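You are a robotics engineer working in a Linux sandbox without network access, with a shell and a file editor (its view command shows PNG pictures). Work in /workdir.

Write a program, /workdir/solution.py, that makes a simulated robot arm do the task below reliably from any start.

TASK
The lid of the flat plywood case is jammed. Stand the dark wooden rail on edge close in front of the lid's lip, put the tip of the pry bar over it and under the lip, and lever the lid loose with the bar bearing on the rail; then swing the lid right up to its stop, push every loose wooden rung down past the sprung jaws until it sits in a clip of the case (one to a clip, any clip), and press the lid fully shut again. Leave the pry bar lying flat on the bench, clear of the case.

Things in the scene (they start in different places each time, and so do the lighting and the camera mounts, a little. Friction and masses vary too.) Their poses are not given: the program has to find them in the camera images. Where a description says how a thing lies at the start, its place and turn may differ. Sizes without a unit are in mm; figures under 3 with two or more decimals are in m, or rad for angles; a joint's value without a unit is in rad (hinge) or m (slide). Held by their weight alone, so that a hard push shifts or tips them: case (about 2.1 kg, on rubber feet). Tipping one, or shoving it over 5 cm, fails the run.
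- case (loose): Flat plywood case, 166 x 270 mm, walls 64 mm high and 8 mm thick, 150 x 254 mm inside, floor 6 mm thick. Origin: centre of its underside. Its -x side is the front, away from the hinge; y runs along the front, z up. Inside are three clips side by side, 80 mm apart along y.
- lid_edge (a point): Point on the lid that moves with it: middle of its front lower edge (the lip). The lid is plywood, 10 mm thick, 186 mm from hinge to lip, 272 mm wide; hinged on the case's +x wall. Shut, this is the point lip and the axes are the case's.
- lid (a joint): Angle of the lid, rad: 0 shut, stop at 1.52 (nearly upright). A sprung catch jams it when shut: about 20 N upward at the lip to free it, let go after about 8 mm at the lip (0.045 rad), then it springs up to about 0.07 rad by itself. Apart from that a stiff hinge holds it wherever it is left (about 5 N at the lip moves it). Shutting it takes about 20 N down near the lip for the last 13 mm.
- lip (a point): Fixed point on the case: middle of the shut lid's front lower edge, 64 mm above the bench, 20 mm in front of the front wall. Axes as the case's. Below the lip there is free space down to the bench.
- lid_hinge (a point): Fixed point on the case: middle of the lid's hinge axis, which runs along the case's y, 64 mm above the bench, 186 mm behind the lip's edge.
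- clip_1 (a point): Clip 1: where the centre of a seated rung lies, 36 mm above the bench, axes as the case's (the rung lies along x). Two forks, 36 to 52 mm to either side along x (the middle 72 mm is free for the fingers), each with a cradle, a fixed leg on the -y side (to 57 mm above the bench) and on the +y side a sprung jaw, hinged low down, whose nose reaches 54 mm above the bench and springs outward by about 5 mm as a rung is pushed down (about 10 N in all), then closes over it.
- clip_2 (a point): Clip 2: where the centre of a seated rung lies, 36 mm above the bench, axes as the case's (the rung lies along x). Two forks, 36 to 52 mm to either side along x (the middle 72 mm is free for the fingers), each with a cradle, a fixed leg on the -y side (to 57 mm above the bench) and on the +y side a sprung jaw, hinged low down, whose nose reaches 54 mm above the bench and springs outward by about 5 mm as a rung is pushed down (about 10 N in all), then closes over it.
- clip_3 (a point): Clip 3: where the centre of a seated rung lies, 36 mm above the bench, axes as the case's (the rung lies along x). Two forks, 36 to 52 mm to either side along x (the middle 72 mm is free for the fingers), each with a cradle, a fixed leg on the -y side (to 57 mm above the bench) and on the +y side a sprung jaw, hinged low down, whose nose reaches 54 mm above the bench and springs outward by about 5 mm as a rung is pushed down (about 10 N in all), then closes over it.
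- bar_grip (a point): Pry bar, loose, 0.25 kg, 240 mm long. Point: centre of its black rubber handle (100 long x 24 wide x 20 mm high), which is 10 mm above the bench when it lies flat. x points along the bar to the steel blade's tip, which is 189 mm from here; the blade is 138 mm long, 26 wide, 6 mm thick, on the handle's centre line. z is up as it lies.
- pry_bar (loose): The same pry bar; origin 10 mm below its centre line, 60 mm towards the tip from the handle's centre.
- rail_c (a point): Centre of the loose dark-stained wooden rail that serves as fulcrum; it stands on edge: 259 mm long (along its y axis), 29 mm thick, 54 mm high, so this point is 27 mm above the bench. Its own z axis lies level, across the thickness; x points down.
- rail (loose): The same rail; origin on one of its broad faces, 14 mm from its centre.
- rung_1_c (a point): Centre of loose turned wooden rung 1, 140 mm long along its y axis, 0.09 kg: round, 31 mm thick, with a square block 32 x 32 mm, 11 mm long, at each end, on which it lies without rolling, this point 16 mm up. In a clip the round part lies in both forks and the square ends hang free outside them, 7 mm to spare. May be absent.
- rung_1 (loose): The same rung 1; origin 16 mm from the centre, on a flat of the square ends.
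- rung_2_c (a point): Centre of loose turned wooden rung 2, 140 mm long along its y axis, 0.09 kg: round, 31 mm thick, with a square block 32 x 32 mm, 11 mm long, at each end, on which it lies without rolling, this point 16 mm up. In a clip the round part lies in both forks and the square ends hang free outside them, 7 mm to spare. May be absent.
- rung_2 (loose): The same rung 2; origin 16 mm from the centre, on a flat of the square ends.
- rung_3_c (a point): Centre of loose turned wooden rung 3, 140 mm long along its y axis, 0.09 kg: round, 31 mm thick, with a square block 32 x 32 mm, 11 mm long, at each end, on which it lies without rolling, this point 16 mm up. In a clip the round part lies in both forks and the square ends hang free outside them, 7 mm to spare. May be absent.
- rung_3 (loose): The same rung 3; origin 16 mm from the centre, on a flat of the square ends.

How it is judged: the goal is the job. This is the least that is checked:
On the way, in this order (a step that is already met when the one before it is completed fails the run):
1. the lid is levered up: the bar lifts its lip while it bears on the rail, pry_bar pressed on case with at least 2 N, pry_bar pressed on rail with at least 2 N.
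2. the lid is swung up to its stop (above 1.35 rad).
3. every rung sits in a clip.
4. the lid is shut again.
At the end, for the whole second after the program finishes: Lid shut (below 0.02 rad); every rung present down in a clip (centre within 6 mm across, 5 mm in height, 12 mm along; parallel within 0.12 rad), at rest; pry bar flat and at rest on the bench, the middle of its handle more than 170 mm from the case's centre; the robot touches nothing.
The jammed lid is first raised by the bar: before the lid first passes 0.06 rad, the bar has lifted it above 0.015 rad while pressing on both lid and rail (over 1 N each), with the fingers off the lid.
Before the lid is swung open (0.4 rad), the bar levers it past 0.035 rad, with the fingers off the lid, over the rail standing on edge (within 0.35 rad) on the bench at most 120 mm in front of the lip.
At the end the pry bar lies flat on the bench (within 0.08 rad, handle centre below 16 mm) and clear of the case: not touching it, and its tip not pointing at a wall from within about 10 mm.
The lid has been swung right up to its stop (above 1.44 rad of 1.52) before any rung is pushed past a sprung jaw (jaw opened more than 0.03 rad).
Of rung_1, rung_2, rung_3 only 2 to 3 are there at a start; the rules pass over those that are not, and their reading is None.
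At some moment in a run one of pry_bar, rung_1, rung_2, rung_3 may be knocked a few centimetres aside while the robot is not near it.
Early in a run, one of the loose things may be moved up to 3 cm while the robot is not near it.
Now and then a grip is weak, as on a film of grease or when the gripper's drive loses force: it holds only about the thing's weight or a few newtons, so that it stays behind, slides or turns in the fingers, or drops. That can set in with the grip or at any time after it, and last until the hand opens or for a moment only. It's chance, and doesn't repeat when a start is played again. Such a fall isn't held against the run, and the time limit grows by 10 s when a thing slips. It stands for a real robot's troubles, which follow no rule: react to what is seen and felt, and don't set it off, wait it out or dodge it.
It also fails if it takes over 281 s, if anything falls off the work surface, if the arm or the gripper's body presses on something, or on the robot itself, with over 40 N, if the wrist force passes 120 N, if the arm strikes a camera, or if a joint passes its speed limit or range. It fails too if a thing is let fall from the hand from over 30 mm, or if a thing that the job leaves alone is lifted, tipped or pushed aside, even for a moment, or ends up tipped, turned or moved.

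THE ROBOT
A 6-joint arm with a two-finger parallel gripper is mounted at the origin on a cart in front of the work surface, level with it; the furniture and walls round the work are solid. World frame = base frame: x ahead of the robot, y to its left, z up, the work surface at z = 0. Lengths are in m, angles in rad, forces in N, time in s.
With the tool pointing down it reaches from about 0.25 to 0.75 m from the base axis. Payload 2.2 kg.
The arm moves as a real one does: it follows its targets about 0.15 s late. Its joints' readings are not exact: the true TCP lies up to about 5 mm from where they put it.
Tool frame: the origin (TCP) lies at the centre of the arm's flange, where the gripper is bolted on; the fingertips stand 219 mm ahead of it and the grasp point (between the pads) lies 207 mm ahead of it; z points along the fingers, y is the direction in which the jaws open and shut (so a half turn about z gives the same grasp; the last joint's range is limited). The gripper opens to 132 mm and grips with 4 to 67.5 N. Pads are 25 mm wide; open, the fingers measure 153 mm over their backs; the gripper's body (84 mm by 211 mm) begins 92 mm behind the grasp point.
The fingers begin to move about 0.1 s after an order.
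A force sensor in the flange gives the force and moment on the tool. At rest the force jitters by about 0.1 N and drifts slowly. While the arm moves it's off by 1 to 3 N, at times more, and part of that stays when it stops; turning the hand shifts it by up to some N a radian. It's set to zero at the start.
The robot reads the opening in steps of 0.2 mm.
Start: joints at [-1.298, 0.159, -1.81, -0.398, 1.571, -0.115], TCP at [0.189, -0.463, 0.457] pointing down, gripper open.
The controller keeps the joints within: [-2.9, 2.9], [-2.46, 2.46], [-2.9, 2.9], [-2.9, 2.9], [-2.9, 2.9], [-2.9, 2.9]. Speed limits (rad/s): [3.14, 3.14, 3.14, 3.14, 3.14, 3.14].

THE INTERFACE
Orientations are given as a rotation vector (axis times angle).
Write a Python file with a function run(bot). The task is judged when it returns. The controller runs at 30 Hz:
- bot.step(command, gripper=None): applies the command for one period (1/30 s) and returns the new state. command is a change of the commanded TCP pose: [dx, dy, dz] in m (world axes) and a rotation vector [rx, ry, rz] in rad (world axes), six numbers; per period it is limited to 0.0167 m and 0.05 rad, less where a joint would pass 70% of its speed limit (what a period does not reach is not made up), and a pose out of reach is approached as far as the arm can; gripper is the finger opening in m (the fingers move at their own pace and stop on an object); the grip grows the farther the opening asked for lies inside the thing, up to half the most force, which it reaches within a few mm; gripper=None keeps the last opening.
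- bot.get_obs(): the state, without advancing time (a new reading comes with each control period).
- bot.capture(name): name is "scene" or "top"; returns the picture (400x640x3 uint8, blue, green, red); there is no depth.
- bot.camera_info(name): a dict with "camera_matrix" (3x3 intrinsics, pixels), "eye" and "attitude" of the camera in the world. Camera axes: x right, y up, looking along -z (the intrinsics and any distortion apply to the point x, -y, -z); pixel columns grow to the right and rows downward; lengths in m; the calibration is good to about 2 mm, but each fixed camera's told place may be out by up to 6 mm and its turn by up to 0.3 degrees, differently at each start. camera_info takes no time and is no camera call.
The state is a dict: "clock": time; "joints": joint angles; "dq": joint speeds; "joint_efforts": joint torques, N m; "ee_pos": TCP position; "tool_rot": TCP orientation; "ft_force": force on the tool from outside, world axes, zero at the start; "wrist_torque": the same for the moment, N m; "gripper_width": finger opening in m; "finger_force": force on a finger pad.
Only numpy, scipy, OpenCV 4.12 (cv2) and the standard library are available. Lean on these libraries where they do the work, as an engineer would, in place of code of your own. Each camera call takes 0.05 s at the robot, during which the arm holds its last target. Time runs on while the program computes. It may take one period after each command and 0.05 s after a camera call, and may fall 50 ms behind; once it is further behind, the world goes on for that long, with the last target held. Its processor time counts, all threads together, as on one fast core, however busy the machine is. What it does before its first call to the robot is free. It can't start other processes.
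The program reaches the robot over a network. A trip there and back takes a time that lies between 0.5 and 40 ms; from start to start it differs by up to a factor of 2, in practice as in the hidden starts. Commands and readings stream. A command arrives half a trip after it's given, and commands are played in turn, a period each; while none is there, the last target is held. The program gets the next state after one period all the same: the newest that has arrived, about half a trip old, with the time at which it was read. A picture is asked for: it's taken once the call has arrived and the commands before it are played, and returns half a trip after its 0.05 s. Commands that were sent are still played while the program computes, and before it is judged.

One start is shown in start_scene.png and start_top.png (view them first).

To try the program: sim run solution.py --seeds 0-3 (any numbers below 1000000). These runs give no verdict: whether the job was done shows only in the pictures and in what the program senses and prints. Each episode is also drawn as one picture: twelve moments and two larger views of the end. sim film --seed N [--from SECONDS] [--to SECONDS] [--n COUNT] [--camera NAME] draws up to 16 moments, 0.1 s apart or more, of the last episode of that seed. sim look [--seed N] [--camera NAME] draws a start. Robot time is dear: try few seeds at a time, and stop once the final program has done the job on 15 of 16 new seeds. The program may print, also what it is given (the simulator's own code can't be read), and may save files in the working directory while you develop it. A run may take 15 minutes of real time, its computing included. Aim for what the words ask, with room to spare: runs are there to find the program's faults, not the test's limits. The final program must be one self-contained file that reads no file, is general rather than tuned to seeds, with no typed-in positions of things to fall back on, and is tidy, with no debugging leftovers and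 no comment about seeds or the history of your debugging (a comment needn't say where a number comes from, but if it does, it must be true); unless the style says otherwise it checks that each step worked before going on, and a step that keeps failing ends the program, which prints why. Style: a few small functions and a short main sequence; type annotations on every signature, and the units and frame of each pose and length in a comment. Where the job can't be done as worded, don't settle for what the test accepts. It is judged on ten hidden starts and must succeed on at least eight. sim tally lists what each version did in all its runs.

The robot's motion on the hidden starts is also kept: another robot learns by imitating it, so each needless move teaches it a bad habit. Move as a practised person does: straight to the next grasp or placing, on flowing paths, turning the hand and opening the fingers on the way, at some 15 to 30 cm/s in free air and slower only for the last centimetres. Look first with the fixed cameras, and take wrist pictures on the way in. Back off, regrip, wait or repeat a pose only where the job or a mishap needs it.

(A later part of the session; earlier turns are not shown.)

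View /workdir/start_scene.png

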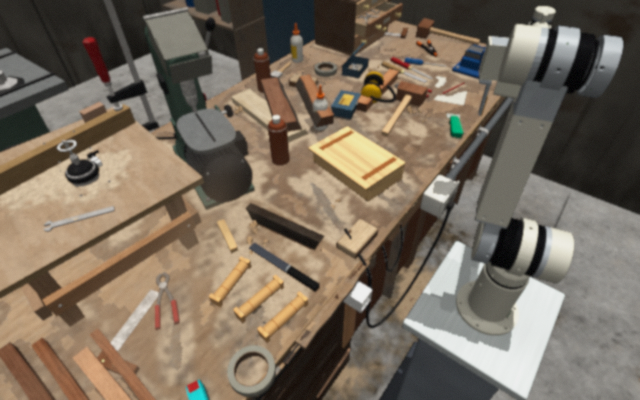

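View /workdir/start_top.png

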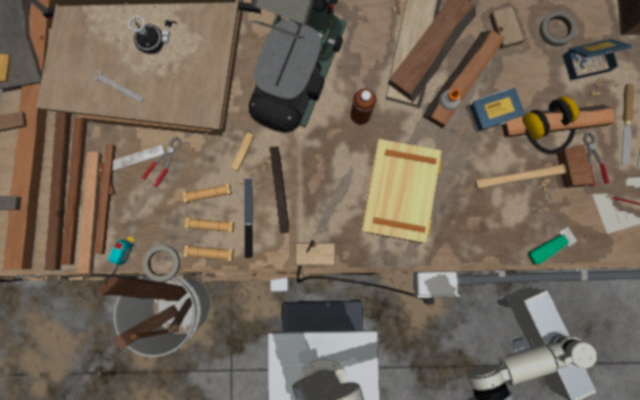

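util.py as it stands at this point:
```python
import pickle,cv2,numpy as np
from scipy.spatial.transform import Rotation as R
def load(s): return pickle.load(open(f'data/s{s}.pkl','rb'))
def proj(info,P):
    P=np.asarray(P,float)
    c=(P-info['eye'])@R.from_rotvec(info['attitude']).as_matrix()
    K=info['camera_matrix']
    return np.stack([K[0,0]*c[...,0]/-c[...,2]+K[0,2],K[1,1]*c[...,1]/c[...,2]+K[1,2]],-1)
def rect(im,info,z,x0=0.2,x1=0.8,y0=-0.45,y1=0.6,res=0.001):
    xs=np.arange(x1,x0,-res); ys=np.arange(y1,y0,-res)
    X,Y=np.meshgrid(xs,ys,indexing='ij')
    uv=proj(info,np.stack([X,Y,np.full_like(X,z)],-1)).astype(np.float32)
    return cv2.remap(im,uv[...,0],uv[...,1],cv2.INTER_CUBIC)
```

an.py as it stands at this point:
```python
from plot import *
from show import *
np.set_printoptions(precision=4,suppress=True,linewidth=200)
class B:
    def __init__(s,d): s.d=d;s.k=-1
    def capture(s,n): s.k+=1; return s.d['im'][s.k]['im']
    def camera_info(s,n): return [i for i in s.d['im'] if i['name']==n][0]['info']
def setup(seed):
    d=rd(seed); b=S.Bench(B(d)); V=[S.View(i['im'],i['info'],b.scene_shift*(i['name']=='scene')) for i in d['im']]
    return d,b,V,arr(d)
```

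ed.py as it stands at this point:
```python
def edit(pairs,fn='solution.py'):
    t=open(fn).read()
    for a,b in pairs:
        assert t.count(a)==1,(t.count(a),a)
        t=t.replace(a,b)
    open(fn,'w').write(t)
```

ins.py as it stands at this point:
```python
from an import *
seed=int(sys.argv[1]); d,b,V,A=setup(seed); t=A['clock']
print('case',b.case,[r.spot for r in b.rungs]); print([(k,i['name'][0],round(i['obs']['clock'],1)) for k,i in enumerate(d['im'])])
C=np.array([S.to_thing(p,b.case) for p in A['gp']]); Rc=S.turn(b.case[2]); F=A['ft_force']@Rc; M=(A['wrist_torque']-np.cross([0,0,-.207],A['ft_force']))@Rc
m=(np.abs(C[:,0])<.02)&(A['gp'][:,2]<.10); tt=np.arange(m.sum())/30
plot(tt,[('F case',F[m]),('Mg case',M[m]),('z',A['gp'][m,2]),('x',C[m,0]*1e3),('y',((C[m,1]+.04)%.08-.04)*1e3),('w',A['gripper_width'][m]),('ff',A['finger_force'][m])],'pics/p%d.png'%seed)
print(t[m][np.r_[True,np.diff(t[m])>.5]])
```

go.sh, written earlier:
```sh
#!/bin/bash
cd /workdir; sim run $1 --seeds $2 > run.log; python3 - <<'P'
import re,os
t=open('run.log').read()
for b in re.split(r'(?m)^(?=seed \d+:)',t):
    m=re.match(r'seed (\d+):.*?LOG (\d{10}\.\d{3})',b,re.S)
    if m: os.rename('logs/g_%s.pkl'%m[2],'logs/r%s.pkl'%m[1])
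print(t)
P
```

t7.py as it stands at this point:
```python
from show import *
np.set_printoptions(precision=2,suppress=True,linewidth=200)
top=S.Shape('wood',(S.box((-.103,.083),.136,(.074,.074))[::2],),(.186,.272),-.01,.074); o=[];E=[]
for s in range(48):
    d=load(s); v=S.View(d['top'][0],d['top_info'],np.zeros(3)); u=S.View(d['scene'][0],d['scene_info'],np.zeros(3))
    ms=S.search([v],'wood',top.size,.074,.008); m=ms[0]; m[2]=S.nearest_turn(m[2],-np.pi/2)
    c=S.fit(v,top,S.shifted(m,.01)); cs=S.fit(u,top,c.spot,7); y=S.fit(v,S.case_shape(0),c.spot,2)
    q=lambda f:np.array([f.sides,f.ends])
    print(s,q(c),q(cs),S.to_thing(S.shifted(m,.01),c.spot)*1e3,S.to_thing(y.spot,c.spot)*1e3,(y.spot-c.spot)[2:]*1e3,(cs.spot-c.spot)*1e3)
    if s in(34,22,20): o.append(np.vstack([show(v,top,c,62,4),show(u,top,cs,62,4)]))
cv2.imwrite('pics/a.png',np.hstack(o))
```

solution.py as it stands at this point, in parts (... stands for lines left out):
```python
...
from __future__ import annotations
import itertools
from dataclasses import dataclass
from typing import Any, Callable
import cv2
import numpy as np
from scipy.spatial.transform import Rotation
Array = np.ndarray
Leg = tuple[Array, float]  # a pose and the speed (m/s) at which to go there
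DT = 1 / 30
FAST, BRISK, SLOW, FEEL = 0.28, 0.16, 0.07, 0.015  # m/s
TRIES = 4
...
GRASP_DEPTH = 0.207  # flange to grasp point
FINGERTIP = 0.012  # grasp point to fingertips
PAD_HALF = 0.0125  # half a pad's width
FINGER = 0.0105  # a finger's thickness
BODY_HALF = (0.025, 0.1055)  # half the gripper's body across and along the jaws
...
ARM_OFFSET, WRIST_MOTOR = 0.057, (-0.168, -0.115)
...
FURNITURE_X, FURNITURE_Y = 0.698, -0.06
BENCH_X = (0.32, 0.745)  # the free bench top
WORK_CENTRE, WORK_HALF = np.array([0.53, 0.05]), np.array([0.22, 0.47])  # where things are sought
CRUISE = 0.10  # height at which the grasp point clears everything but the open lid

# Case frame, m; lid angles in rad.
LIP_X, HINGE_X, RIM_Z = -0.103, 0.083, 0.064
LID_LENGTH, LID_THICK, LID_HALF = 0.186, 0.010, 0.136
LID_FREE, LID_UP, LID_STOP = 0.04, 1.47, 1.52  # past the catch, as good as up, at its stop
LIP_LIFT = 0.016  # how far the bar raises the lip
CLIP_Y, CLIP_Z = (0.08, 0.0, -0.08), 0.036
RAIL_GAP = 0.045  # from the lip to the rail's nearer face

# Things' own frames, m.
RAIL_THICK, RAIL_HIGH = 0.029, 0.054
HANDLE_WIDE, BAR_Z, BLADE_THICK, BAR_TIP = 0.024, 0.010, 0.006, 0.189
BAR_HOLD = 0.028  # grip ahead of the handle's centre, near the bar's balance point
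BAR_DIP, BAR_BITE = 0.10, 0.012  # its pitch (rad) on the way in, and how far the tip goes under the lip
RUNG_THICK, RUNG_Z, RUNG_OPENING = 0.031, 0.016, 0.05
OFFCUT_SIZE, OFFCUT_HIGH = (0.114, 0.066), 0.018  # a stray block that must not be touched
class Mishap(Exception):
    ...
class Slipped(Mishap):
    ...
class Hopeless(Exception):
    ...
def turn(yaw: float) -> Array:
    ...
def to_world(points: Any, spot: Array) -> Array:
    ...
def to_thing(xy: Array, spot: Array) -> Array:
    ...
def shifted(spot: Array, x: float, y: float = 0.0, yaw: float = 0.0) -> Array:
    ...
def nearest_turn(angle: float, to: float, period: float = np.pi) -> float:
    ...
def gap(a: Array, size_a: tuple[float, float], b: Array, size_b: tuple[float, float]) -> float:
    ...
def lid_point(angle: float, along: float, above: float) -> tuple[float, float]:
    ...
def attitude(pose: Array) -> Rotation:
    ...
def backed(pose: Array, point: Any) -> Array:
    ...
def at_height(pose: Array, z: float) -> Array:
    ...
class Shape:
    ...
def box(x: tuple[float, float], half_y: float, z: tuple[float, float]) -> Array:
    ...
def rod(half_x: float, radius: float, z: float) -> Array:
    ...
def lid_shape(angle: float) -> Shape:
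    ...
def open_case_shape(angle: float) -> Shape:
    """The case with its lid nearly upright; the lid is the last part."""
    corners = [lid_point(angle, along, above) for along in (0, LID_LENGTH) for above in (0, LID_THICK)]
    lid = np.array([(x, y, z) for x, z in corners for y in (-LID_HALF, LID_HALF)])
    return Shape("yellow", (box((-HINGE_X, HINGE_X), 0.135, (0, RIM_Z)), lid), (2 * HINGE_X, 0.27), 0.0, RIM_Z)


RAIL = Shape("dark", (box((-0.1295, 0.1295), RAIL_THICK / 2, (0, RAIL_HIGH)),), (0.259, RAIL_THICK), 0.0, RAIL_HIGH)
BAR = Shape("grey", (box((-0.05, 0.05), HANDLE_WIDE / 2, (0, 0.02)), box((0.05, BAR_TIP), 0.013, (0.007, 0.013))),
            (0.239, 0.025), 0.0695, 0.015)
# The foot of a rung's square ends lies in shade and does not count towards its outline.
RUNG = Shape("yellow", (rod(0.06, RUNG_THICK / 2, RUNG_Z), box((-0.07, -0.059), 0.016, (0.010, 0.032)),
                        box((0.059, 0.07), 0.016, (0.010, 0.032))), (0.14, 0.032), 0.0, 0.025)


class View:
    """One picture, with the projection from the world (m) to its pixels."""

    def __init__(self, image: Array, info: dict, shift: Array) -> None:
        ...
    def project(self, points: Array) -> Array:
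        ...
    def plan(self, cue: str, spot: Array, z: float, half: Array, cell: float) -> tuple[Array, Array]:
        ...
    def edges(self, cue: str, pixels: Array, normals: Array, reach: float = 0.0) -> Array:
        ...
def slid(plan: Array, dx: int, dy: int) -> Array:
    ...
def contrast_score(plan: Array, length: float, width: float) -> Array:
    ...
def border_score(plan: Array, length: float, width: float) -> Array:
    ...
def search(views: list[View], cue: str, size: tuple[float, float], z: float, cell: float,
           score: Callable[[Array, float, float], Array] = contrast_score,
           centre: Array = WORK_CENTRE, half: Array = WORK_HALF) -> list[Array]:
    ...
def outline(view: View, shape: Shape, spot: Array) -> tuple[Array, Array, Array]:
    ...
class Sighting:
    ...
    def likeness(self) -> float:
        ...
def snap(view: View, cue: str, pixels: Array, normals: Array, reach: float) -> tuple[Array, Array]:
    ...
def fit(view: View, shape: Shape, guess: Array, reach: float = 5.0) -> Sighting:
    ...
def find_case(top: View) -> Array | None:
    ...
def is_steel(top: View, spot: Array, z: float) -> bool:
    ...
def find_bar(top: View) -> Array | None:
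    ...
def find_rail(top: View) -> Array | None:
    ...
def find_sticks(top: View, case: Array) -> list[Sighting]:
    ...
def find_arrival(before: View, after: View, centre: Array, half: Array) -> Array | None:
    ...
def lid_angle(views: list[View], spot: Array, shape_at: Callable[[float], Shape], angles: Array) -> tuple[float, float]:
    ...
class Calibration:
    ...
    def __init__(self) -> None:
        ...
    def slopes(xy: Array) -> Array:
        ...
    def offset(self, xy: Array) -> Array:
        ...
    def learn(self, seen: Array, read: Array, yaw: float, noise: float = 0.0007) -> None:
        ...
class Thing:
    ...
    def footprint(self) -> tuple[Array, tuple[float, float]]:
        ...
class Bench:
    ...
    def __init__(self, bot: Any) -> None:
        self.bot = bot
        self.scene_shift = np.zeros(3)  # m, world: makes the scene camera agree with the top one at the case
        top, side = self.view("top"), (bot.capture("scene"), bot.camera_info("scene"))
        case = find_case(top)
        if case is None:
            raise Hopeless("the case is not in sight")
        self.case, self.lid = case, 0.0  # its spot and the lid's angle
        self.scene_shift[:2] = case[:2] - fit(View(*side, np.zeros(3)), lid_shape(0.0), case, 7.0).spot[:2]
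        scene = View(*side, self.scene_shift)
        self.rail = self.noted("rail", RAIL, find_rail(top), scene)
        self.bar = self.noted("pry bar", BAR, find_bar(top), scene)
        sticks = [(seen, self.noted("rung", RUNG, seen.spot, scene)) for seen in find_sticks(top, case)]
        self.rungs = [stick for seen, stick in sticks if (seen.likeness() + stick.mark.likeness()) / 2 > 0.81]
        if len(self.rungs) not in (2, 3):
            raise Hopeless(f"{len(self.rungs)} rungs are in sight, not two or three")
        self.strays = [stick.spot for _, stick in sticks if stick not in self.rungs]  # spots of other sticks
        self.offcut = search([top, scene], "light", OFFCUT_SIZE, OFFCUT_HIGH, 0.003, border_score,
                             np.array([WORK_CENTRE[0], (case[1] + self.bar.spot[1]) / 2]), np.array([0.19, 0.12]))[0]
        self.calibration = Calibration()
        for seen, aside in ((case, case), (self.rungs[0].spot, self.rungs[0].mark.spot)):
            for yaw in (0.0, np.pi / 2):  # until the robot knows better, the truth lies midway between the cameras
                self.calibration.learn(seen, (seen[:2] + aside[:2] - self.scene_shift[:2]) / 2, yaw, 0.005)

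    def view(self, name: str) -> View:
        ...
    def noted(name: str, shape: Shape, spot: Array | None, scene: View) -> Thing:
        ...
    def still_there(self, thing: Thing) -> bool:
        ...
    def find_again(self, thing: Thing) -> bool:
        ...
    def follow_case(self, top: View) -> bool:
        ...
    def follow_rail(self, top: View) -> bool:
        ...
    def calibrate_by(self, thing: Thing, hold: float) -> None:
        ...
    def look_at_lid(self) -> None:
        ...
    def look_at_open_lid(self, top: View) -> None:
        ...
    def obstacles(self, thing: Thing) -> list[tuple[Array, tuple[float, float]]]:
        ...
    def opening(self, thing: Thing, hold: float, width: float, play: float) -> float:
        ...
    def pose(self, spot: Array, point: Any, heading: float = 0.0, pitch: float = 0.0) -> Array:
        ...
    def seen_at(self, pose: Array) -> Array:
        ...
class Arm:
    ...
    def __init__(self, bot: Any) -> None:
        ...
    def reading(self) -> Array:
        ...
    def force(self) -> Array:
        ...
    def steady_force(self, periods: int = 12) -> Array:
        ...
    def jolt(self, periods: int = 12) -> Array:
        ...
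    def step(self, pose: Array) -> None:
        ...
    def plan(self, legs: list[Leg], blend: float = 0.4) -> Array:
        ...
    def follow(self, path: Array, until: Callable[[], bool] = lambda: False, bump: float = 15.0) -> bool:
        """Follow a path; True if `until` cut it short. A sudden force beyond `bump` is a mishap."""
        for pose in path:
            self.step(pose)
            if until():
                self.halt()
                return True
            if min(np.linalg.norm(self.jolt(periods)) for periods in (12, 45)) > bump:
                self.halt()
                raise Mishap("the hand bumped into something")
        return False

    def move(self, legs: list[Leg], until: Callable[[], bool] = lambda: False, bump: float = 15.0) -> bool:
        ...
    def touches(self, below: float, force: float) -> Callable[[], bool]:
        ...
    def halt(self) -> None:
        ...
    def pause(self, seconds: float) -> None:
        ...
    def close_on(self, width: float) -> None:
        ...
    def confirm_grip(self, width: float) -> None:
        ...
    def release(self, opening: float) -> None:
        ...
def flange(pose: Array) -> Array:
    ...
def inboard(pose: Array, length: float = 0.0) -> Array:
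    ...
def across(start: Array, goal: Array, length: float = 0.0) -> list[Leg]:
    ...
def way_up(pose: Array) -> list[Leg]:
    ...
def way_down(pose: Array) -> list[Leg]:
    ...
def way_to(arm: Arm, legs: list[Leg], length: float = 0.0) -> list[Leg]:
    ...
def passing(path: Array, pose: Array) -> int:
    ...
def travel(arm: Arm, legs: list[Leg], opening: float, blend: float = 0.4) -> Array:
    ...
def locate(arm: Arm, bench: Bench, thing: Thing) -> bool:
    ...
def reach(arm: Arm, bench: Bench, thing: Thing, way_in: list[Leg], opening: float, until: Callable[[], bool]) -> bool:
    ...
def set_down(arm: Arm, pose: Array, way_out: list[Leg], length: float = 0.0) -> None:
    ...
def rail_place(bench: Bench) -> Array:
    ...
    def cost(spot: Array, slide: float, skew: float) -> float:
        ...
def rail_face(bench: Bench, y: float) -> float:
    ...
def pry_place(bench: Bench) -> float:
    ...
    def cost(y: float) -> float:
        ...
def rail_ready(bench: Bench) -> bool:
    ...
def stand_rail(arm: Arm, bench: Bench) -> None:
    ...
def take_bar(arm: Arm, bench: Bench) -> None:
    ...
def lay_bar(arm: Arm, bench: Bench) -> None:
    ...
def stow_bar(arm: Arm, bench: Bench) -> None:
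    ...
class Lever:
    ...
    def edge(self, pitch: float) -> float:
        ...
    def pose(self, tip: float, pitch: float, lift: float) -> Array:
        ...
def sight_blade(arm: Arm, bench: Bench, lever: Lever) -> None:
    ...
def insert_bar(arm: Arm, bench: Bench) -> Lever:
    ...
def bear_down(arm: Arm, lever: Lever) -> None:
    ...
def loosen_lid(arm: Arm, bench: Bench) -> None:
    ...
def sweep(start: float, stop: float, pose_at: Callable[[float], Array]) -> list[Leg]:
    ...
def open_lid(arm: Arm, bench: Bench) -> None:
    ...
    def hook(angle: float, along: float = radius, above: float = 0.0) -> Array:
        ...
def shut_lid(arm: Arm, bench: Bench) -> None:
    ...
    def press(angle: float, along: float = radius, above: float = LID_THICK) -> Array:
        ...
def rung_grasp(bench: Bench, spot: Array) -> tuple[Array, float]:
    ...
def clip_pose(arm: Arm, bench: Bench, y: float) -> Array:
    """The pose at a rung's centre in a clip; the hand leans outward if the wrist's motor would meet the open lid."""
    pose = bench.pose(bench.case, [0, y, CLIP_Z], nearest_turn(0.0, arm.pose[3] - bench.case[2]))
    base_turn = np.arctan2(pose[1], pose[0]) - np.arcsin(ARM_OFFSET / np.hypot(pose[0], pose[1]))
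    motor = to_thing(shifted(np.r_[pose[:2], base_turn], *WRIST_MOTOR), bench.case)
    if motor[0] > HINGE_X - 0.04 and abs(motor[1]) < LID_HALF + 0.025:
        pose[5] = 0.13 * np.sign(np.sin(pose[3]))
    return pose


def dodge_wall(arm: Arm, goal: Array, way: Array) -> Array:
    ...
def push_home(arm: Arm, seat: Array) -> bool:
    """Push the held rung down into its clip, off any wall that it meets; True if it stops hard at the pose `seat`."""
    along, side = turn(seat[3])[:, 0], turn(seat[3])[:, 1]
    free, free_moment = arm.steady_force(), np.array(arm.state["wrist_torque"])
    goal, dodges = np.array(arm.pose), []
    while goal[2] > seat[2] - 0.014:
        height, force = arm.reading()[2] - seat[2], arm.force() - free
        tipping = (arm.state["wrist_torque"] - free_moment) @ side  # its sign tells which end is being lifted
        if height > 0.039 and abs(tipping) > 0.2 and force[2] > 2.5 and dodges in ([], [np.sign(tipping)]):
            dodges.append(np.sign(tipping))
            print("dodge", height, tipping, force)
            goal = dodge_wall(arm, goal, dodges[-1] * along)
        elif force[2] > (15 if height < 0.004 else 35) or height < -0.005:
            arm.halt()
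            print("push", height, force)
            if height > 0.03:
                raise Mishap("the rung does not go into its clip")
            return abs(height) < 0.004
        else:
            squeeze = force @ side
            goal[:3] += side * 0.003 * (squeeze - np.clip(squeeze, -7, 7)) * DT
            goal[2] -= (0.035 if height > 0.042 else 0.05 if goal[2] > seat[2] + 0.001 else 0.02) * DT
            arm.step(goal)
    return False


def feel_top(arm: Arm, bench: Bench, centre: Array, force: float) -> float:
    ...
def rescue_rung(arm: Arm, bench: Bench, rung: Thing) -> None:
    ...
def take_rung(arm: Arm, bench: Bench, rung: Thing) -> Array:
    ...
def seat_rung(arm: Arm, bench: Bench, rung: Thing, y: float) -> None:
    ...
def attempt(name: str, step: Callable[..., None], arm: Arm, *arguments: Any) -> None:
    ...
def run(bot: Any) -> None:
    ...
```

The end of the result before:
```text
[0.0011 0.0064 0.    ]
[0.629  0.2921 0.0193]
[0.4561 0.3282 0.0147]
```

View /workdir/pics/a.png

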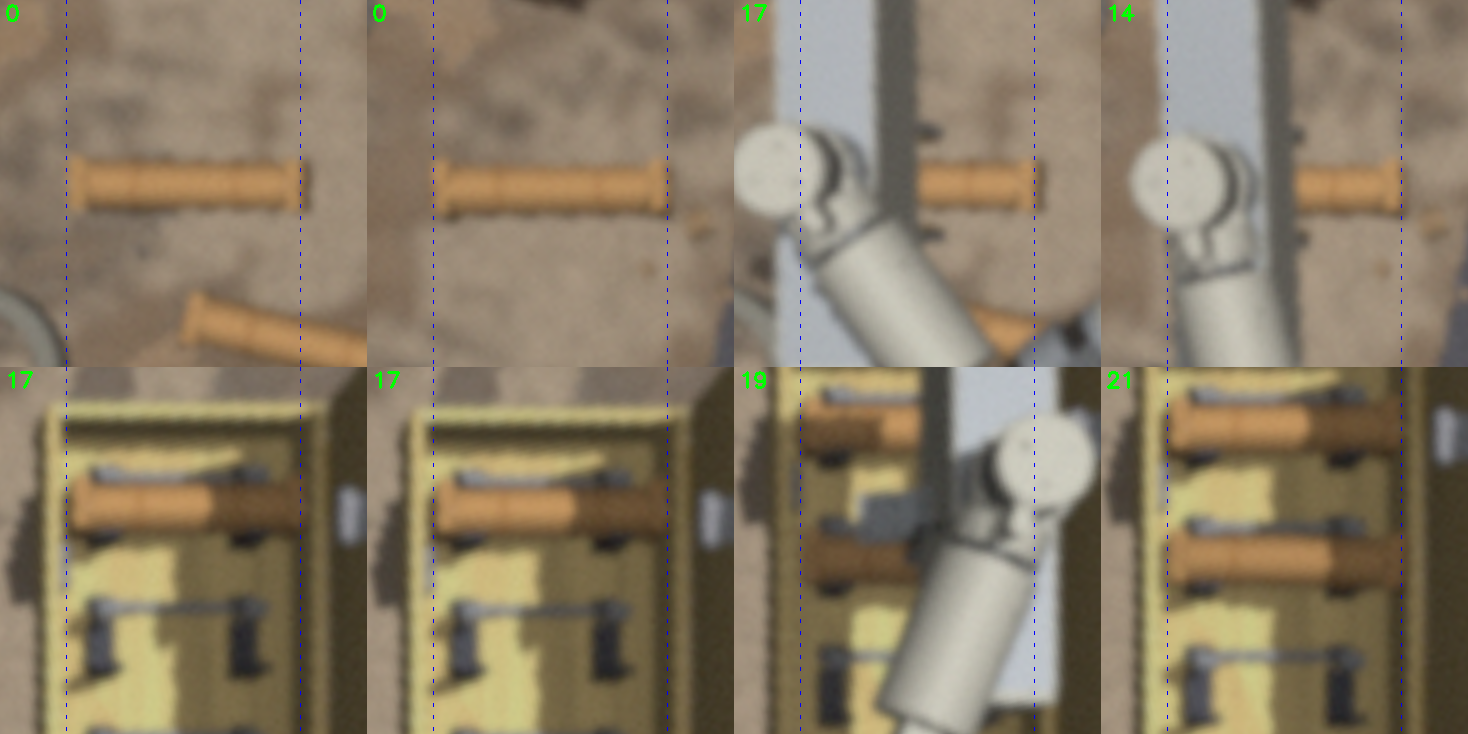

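```bash
cd /workdir && cat > t13.py <<'E'
from util import *
import solution as S, sys
np.set_printoptions(precision=2,suppress=True,linewidth=200); cv2.setNumThreads(1)
rows=[];ims=[]
for s in range(48):
    d=load(s); top=S.View(d['top'][0],d['top_info'],np.zeros(3)); case=S.find_case(top)
    im=d['top'][0]; w=top
    lin=((im.astype(np.float32))/128)**2.2; w.cues['b']=lin[...,0].copy(); w.cues['w']=(lin[...,1]+lin[...,2])/2
    for seen in S.find_sticks(top,case):
        if seen.sides<.95: continue
        sp=seen.spot.copy(); sp[2]=S.nearest_turn(sp[2],np.pi/2)
        g=lambda c:w.plan(c,sp,.032,np.array([.1,.008]),.0005)[0].mean(0)
        bl,wa=g('b'),g('w'); x=(np.arange(len(bl))-len(bl)//2)*.5; rr=[]
        for c in ('u','yellow','red'):
          for sgn in (1,-1):
            o=(sgn*x>84)&(sgn*x<94); k=wa[o].sum()/bl[o].sum(); ff=wa-k*bl if c=='u' else g(c)
            gr=-(np.roll(ff,-6)-np.roll(ff,6))*sgn; gr=gr*((sgn*x>60)&(sgn*x<82)); wt=np.clip(gr-.6*gr.max(),0,None); rr.append((wt*x).sum()/wt.sum())
        rows.append([s,sp[0],sp[1]]+rr+[(rr[0]+rr[1])/2])
rows=np.array(rows); print(rows.mean(0),rows.std(0),sep='\n'); i=np.argsort(rows[:,-1]); print(rows[i[:8]],rows[i[-4:]],sep='\n')
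print('len',(rows[:,3]-rows[:,4]).mean(),(rows[:,3]-rows[:,4]).std()); print((rows[:,5]-rows[:,3]).mean(),(rows[:,5]-rows[:,3]).std())
E
python3 t13.py
```

```text
[ 24.44   0.5    0.34  69.02 -70.48  69.63 -73.3   68.53 -71.66  -0.73]
[13.93  0.09  0.03  0.44  0.65  0.69  0.79  3.68  4.42  0.44]
[[ 20.     0.61   0.36  69.01 -75.59  70.04 -75.89  70.67 -76.54  -3.29]
 [ 19.     0.5    0.38  68.41 -71.01  68.8  -72.91  69.65 -73.51  -1.3 ]
 [ 20.     0.38   0.24  69.1  -71.65  69.14 -74.35  69.94 -75.17  -1.27]
 [ 14.     0.41   0.35  68.47 -70.95  68.77 -72.92  69.18 -73.46  -1.24]
 [ 28.     0.61   0.37  68.51 -70.98  69.3  -74.46  69.65 -74.8   -1.23]
 [  5.     0.41   0.36  68.4  -70.84  69.63 -73.95  68.31 -67.9   -1.22]
 [  0.     0.59   0.36  68.79 -71.19  69.5  -73.89  69.91 -74.28  -1.2 ]
 [ 42.     0.46   0.38  68.52 -70.92  69.13 -73.62  69.83 -73.77  -1.2 ]]
[[ 39.     0.44   0.28  70.   -69.8   70.39 -72.13  71.04 -72.42   0.1 ]
 [ 45.     0.38   0.28  69.65 -69.36  69.2  -72.39  69.99 -71.92   0.14]
 [ 38.     0.61   0.31  69.91 -69.36  71.06 -72.69  61.19 -61.17   0.27]
 [ 21.     0.64   0.3   70.65 -69.99  71.18 -71.6   72.28 -71.93   0.33]]
len 139.50016699830508 0.6884702894030739
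0.6115571919623203 0.5360721377418828
```

```bash
cd /workdir && cat > walls.py <<'E'
from an import *
o=[]
for s in sys.argv[1:]:
    d,b,V,A=setup(int(s))
    ks=[k for k,i in enumerate(d['im']) if i['name']=='top' and i['obs']['ee_pos'][1]>.2 and i['obs']['clock']>27]
    k=ks[1]; c=b.case; row=[]
    for y0,z in ((-.04,.064),(.08 if len(b.rungs)==3 else 0,.052)):
        X,Y=np.meshgrid(np.arange(-.11,.11,.0003),np.arange(y0+.025,y0-.025,-.0003)); P=S.to_world(np.c_[X.ravel(),Y.ravel(),np.full(X.size,z)],c)
        uv=V[k].project(P).astype(np.float32).reshape(*X.shape,2); im=cv2.remap(d['im'][k]['im'],uv,None,cv2.INTER_CUBIC)
        im=cv2.convertScaleAbs(im,alpha=1.25)
        for x in ((-.083,-.075,.075,.083) if z>.06 else (-.07,.07)):
            for y in range(0,500,16): cv2.line(im,(round((x+.11)/.0003),y),(round((x+.11)/.0003),y+3),(255,0,0))
        cv2.putText(im,s,(5,20),0,.7,(0,255,0),2); row.append(im[:166])
    o.append(np.hstack(row))
cv2.imwrite('pics/a.png',np.vstack(o))
E
python3 walls.py 4 21 22 23
```

View /workdir/pics/a.png

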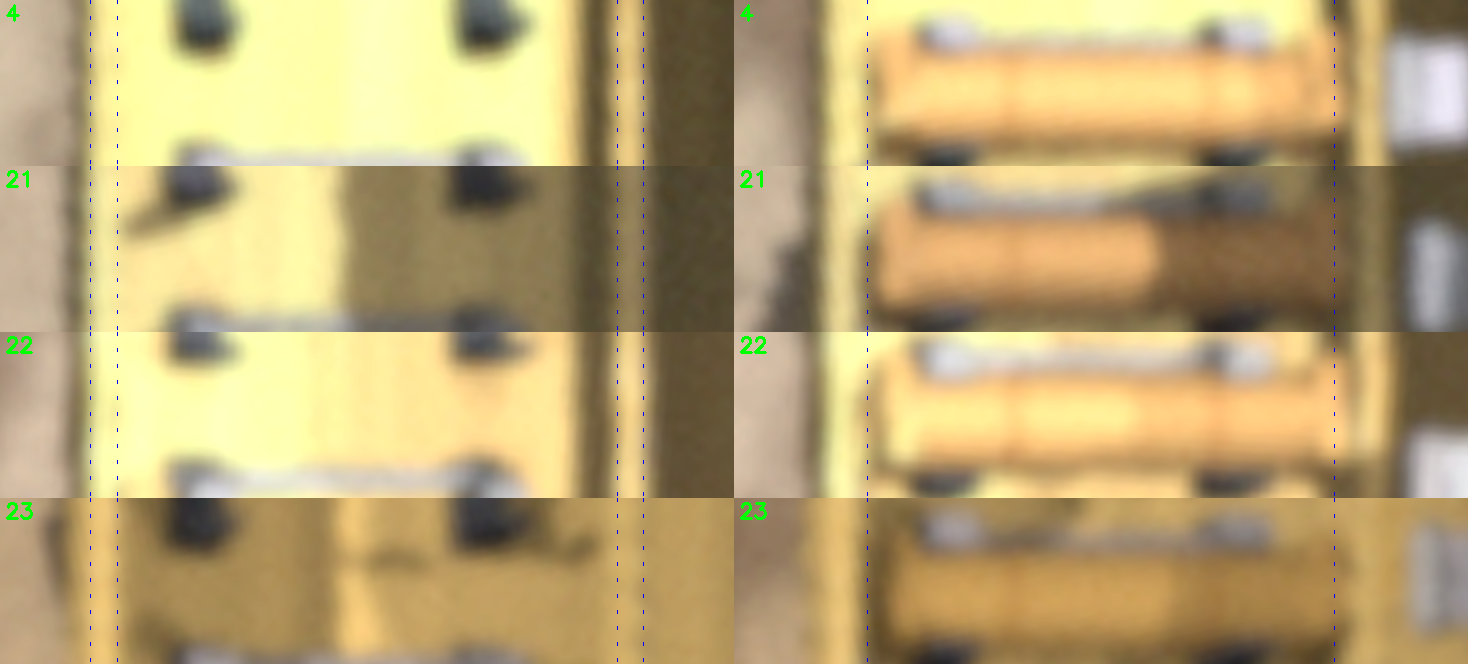

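```bash
cd /workdir && cat replay.py; cat > seat2.py <<'E'
from an import *
for s in sys.argv[1:]:
    d,b,V,A=setup(int(s))
    ks=[k for k,i in enumerate(d['im']) if i['name']=='top' and i['obs']['ee_pos'][1]>.2 and i['obs']['clock']>27 and i['obs']['ee_pos'][2]<.24]
    k=ks[-1]; c=b.case; out=[]
    for y0 in S.CLIP_Y[-len(b.rungs):][:len(ks)-1][:2]:
        f=V[k].plan('red',S.shifted(c,0,y0),.052,np.array([.1,.007]),.0005)[0].mean(0); x=(np.arange(len(f))-len(f)//2)*.5; rr=[]
        for sgn in (-1,1):
            gr=-(np.roll(f,-6)-np.roll(f,6))*sgn; gr=gr*((sgn*x>58)&(sgn*x<80)); wt=np.clip(gr-.6*gr.max(),0,None); rr.append(round((wt*x).sum()/wt.sum(),1))
        out.append(rr)
    print(s,out,b.case,b.scene_shift)
E
python3 seat2.py 4 21 22 23; python3 replay.py 22 23 4 | grep -v '^open'
```

```text
from an import *
class RB:
    def __init__(s,d): s.d=d;s.k=-1;s.i=-1;s.o=d['im'][0]['obs']
    def capture(s,n): s.k+=1; assert s.d['im'][s.k]['name']==n; return s.d['im'][s.k]['im']
    def camera_info(s,n): return [i for i in s.d['im'] if i['name']==n][0]['info']
    def get_obs(s): return s.o
    def step(s,c,gripper=None): s.i+=1; s.o=s.d['st'][s.i]; return s.o
L=S.Calibration.learn
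def learn(self,seen,read,yaw,noise=.0007):
    dr=S.turn(yaw)[:2,0]; pre=self.offset(seen)@dr; L(self,seen,read,yaw,noise)
    print('learn at',seen[:2],'dir',dr.round(2),'meas %.1f prior %.1f post %.1f'%(1e3*dr@(read[:2]-seen[:2]),1e3*pre,1e3*self.offset(seen)@dr),self.terms*1e3)
S.Calibration.learn=learn
FC=S.Bench.follow_case
def fc(self,top):
    c=self.case; sh=S.open_case_shape(self.lid) if self.lid>.7 else S.lid_shape(self.lid); f=S.fit(top,sh,c,6.); r=FC(self,top); print('case',S.to_thing(f.spot,c)*1e3,'%.1f %.2f %.2f'%(1e3*(f.spot-c)[2],f.sides,f.ends),'adopt' if c is not self.case else '','lid',self.lid,'z',self.calibration.bench_z); return r
S.Bench.follow_case=fc
if __name__=='__main__':
  for s in sys.argv[1:]:
    print('==',s)
    try: S.run(RB(rd(s)))
    except (IndexError,AssertionError) as e: print('diverged',repr(e))
4 [[np.float64(-68.8), np.float64(74.0)]] [ 0.565  -0.2212 -1.7848] [-0.0071  0.0023  0.    ]
21 [[np.float64(-67.8), np.float64(74.0)], [np.float64(-73.3), np.float64(69.6)]] [ 0.5154 -0.2723 -1.7769] [0.0011 0.0064 0.    ]
22 [[np.float64(-73.6), np.float64(74.7)], [np.float64(-72.9), np.float64(75.0)]] [ 0.4987 -0.2317 -1.4993] [ 0.009  -0.0098  0.    ]
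23 [[np.float64(-67.5), np.float64(73.8)], [np.float64(-68.2), np.float64(73.0)]] [ 0.5739 -0.2819 -1.769 ] [ 0.0043 -0.0063  0.    ]
== 22
learn at [ 0.4987 -0.2317] dir [1. 0.] meas -4.5 prior 0.0 post -2.7 [-2.5731  0.      0.056  -0.5033]
learn at [ 0.4987 -0.2317] dir [0. 1.] meas 4.9 prior -0.0 post 3.0 [-2.5731  2.8071 -0.4931 -0.5644]
learn at [0.5261 0.3641] dir [1. 0.] meas -4.6 prior -2.4 post -3.4 [-3.387   2.8147 -0.5103  0.0024]
learn at [0.5261 0.3641] dir [0. 1.] meas 2.4 prior 2.7 post 2.5 [-3.3879  2.7193 -0.5767  0.0004]
case [ 0.0068 -0.0232] -0.3 1.00 0.83  lid 0.0 z 0.0
case [ 0.0192 -0.0193] -0.1 1.00 0.83  lid 0.0 z -0.0029821362380197287
learn at [ 0.5794 -0.0629] dir [-0.07  1.  ] meas 2.4 prior 3.0 post 2.5 [-3.3471  2.1827 -0.4185 -0.0646]
learn at [ 0.4961 -0.0731] dir [1.   0.07] meas -1.3 prior -3.2 post -1.4 [-1.6179  2.2786 -0.528   0.4566]
case [-0.0227 -0.0227] 0.2 1.00 0.83  lid 0.0 z -0.0029821362380197287
case [0.222  0.0123] 0.1 1.00 0.83  lid 0.06 z -0.0029821362380197287
learn at [0.3953 0.2158] dir [-0.05  1.  ] meas 1.0 prior 2.2 post 1.2 [-1.8252  1.786  -2.7589  1.7414]
case [ 1.4844 -0.4178] 1.7 0.65 0.98  lid 1.52 z -0.0029821362380197287
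push 0.00041859974196269134 [-7.1057  8.0434 15.0739]
case [ 1.5088 -0.4411] 2.0 0.64 0.98  lid 1.52 z -0.0029821362380197287
push 0.00038655586081107196 [-7.2967  6.9217 17.54  ]
case [ 1.4085 -0.5061] 2.6 0.61 0.96  lid 1.52 z -0.0029821362380197287
push 3.295637530881246e-05 [-3.1984  3.5493 17.7532]
case [0.0176 0.0502] -0.4 0.50 0.69  lid 0.0 z -0.0029821362380197287
shut -0.0004556133923787481 0.0
== 23
learn at [ 0.5739 -0.2819] dir [1. 0.] meas -2.1 prior 0.0 post -1.3 [-1.2042  0.     -0.0367 -0.2775]
learn at [ 0.5739 -0.2819] dir [0. 1.] meas 3.2 prior -0.0 post 1.9 [-1.2042  1.7807 -0.4471 -0.2232]
learn at [0.5434 0.3659] dir [1. 0.] meas -3.0 prior -1.1 post -2.0 [-1.8863  1.7704 -0.4352  0.263 ]
learn at [0.5434 0.3659] dir [0. 1.] meas 2.4 prior 1.6 post 2.0 [-1.8903  2.0369 -0.2452  0.2584]
case [-0.0032 -0.118 ] 1.6 1.00 0.79  lid 0.0 z 0.0
case [0.0199 0.0195] 0.5 1.00 0.92  lid 0.0 z -0.0031136952070810915
learn at [ 0.6101 -0.1251] dir [0.2  0.98] meas 2.9 prior 1.7 post 2.9 [-1.6659  3.1177 -0.6263  0.4827]
learn at [ 0.5687 -0.1165] dir [ 0.98 -0.2 ] meas -4.2 prior -2.2 post -4.1 [-3.4417  3.5104 -0.8318 -0.1376]
case [ 0.2819 -0.3787] 3.6 0.92 0.52  lid 0.0 z -0.0031136952070810915
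case [0.0739 0.0486] 0.8 1.00 0.92  lid 0.06 z -0.0031136952070810915
learn at [0.4603 0.1416] dir [0.12 0.99] meas 2.3 prior 3.0 post 2.4 [-3.5656  3.1053 -2.1104  0.804 ]
case [0.784  1.7057] -3.7 0.93 0.95  lid 1.52 z -0.0031136952070810915
push 0.00039282787698263766 [-3.5744  3.8531 15.0397]
case [0.7428 1.6592] -3.6 0.92 0.97  lid 1.52 z -0.0031136952070810915
seating a rung: the fingers got no firm hold
diverged AssertionError()
== 4
learn at [ 0.565  -0.2212] dir [1. 0.] meas 3.6 prior 0.0 post 2.1 [2.0372 0.     0.0495 0.3837]
learn at [ 0.565  -0.2212] dir [0. 1.] meas -1.2 prior 0.0 post -0.7 [ 2.0372 -0.6681  0.1753  0.3674]
learn at [0.6107 0.3522] dir [1. 0.] meas 2.1 prior 1.9 post 2.0 [ 2.0887 -0.6667  0.1799  0.3325]
learn at [0.6107 0.3522] dir [0. 1.] meas 0.0 prior -0.6 post -0.3 [ 2.0823 -0.4412  0.3329  0.3524]
diverged AssertionError()
```

```bash
cd /workdir && python3 - <<'E'
from ed import edit
edit([
("(-0.07, -0.059), 0.016, (0.010, 0.032)","(-0.07, -0.059), 0.016, (0.012, 0.032)"),
("(0.059, 0.07), 0.016, (0.010, 0.032)","(0.059, 0.07), 0.016, (0.012, 0.032)"),
("/ 2 > 0.81]","/ 2 > 0.8]"),
("CLIP_Y, CLIP_Z = (0.08, 0.0, -0.08), 0.036\n","CLIP_Y, CLIP_Z = (0.08, 0.0, -0.08), 0.036\nCLIP_X = -0.0015  # where a rung is aimed lengthwise, since it tends to end up nearer the hinge\n"),
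("bench.pose(bench.case, [0, y, CLIP_Z], nearest","bench.pose(bench.case, [CLIP_X, y, CLIP_Z], nearest"),
("""        tipping = (arm.state["wrist_torque"] - free_moment) @ side  # its sign tells which end is being lifted
        if height > 0.039 and abs(tipping) > 0.2 and force[2] > 2.5 and""",
"""        moment = arm.state["wrist_torque"] - free_moment - np.cross([0, 0, -GRASP_DEPTH], force)  # about the grasp point
        tipping = moment @ side  # its sign tells which end is being lifted
        if height > 0.038 and abs(tipping) > 0.22 and force[2] > 3 and"""),
("""A sudden force beyond `bump` is a mishap.\"\"\"
        for pose in path:
            self.step(pose)
""","""A sudden force beyond `bump` against it is a mishap.\"\"\"
        for pose in path:
            way = (pose - self.pose)[:3]
            self.step(pose)
"""),
("if min(np.linalg.norm(self.jolt(periods)) for periods in (12, 45)) > bump:","if self.jolt(45) @ way < 0 and min(np.linalg.norm(self.jolt(periods)) for periods in (12, 45)) > bump:"),
])
E
cat > f1.py <<'E'
import sys; sys.path.insert(0,'/workdir')
import numpy as np, solution as S, rec
np.set_printoptions(precision=4,suppress=True,linewidth=200)
CP=S.clip_pose; n=[0]
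def cp(arm,bench,y):
    S.CLIP_X=[-.0015,.004,-.010,-.0015][min(n[0],3)]; n[0]+=1
    return CP(arm,bench,y)
S.clip_pose=cp
def run(bot): rec.wrap(S.run,bot)
E
./go.sh f1.py 21-21; python3 seat2.py 21; python3 ins.py 21
```

```text
seed 21: ran (69.33 s, 0.46 s of it while the program computed)
  peaks (forces smoothed over 0.04 s; joint_speed as a share of its limit): {'wrist_N': 50.9, 'joint_speed': 0.49}
  printed:
    open 1.5400000000000003 0.08249524980783463
    open 1.5400000000000003 0.09873031079769135
    push 0.0005490428101393649 [-6.7601  4.7047 19.441 ]
    open 1.5400000000000003 0.10220646113157272
    dodge 0.04128721157227497 -0.5416819873399918 [0.3828 2.8028 5.3851]
    push -0.0004537914729323689 [-9.7331  6.5986 22.2984]
    open 1.5400000000000003 0.0968090295791626
    push -0.00024607801588278494 [-3.0954  3.3015 17.3992]
    shut -0.00018623593149412476 0.015
    LOG 1799221213.054
seed 21 drawn, picture: /workdir/pics/film_58_21.png
1 run

21 [[np.float64(-70.4), np.float64(72.4)], [np.float64(-69.5), np.float64(74.1)]] [ 0.5154 -0.2723 -1.7769] [0.0011 0.0064 0.    ]
case [ 0.5154 -0.2723 -1.7769] [array([0.4631, 0.336 , 1.4589]), array([ 0.6381,  0.3002, -1.4244]), array([0.3601, 0.2795, 1.226 ])]
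[(0, 't', 0.1), (1, 's', 0.1), (2, 's', 0.6), (3, 's', 3.2), (4, 't', 4.3), (5, 's', 7.0), (6, 's', 8.8), (7, 't', 10.7), (8, 't', 13.7), (9, 't', 20.5), (10, 's', 20.6), (11, 't', 25.9), (12, 's', 26.0), (13, 's', 28.6), (14, 't', 29.9), (15, 's', 35.2), (16, 's', 38.1), (17, 't', 39.3), (18, 's', 45.7), (19, 's', 48.4), (20, 't', 49.6), (21, 't', 60.7), (22, 's', 60.8), (23, 't', 60.8), (24, 's', 61.0), (25, 's', 62.5)]
[33.1833 42.625  52.6083]
```

View /workdir/pics/film_58_21.png

```bash
cd /workdir && python3 - <<'E'
from an import *
d,b,V,A=setup(21)
print(b.bar.spot,b.strays,b.offcut)
o=[]
for k in (0,11,14,17,20,23):
    print(k,S.find_bar(V[k]))
    im=d['im'][k]['im'][100:340,200:400]; o.append(cv2.resize(im,None,fx=2.4,fy=2.4,interpolation=cv2.INTER_CUBIC))
cv2.imwrite('pics/a.png',np.vstack([np.hstack(o[:3]),np.hstack(o[3:])]))
E
```

View /workdir/pics/a.png

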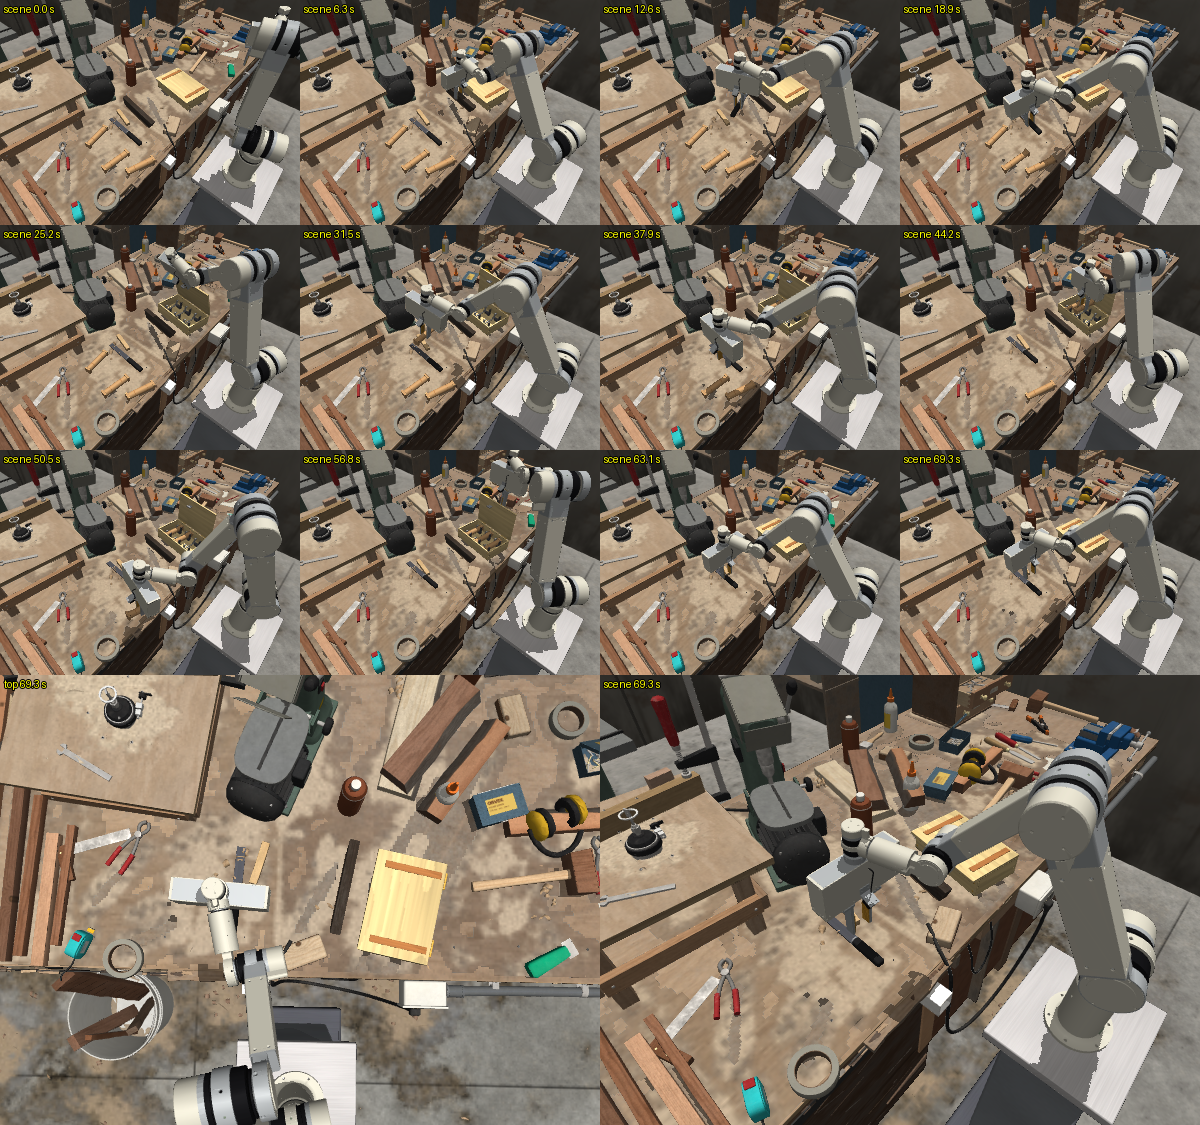

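```text
[ 0.4868  0.1843 -0.0761] [array([ 0.6257,  0.1224, -0.2927])] [ 0.3962 -0.0097 -1.2217]
0 [ 0.4868  0.1843 -0.0761]
11 [ 0.4798  0.1879 -0.0683]
14 None
17 [ 0.4798  0.1879 -0.0677]
20 [ 0.5312  0.1646 -0.0743]
23 [ 0.5314  0.1647 -0.0748]
```

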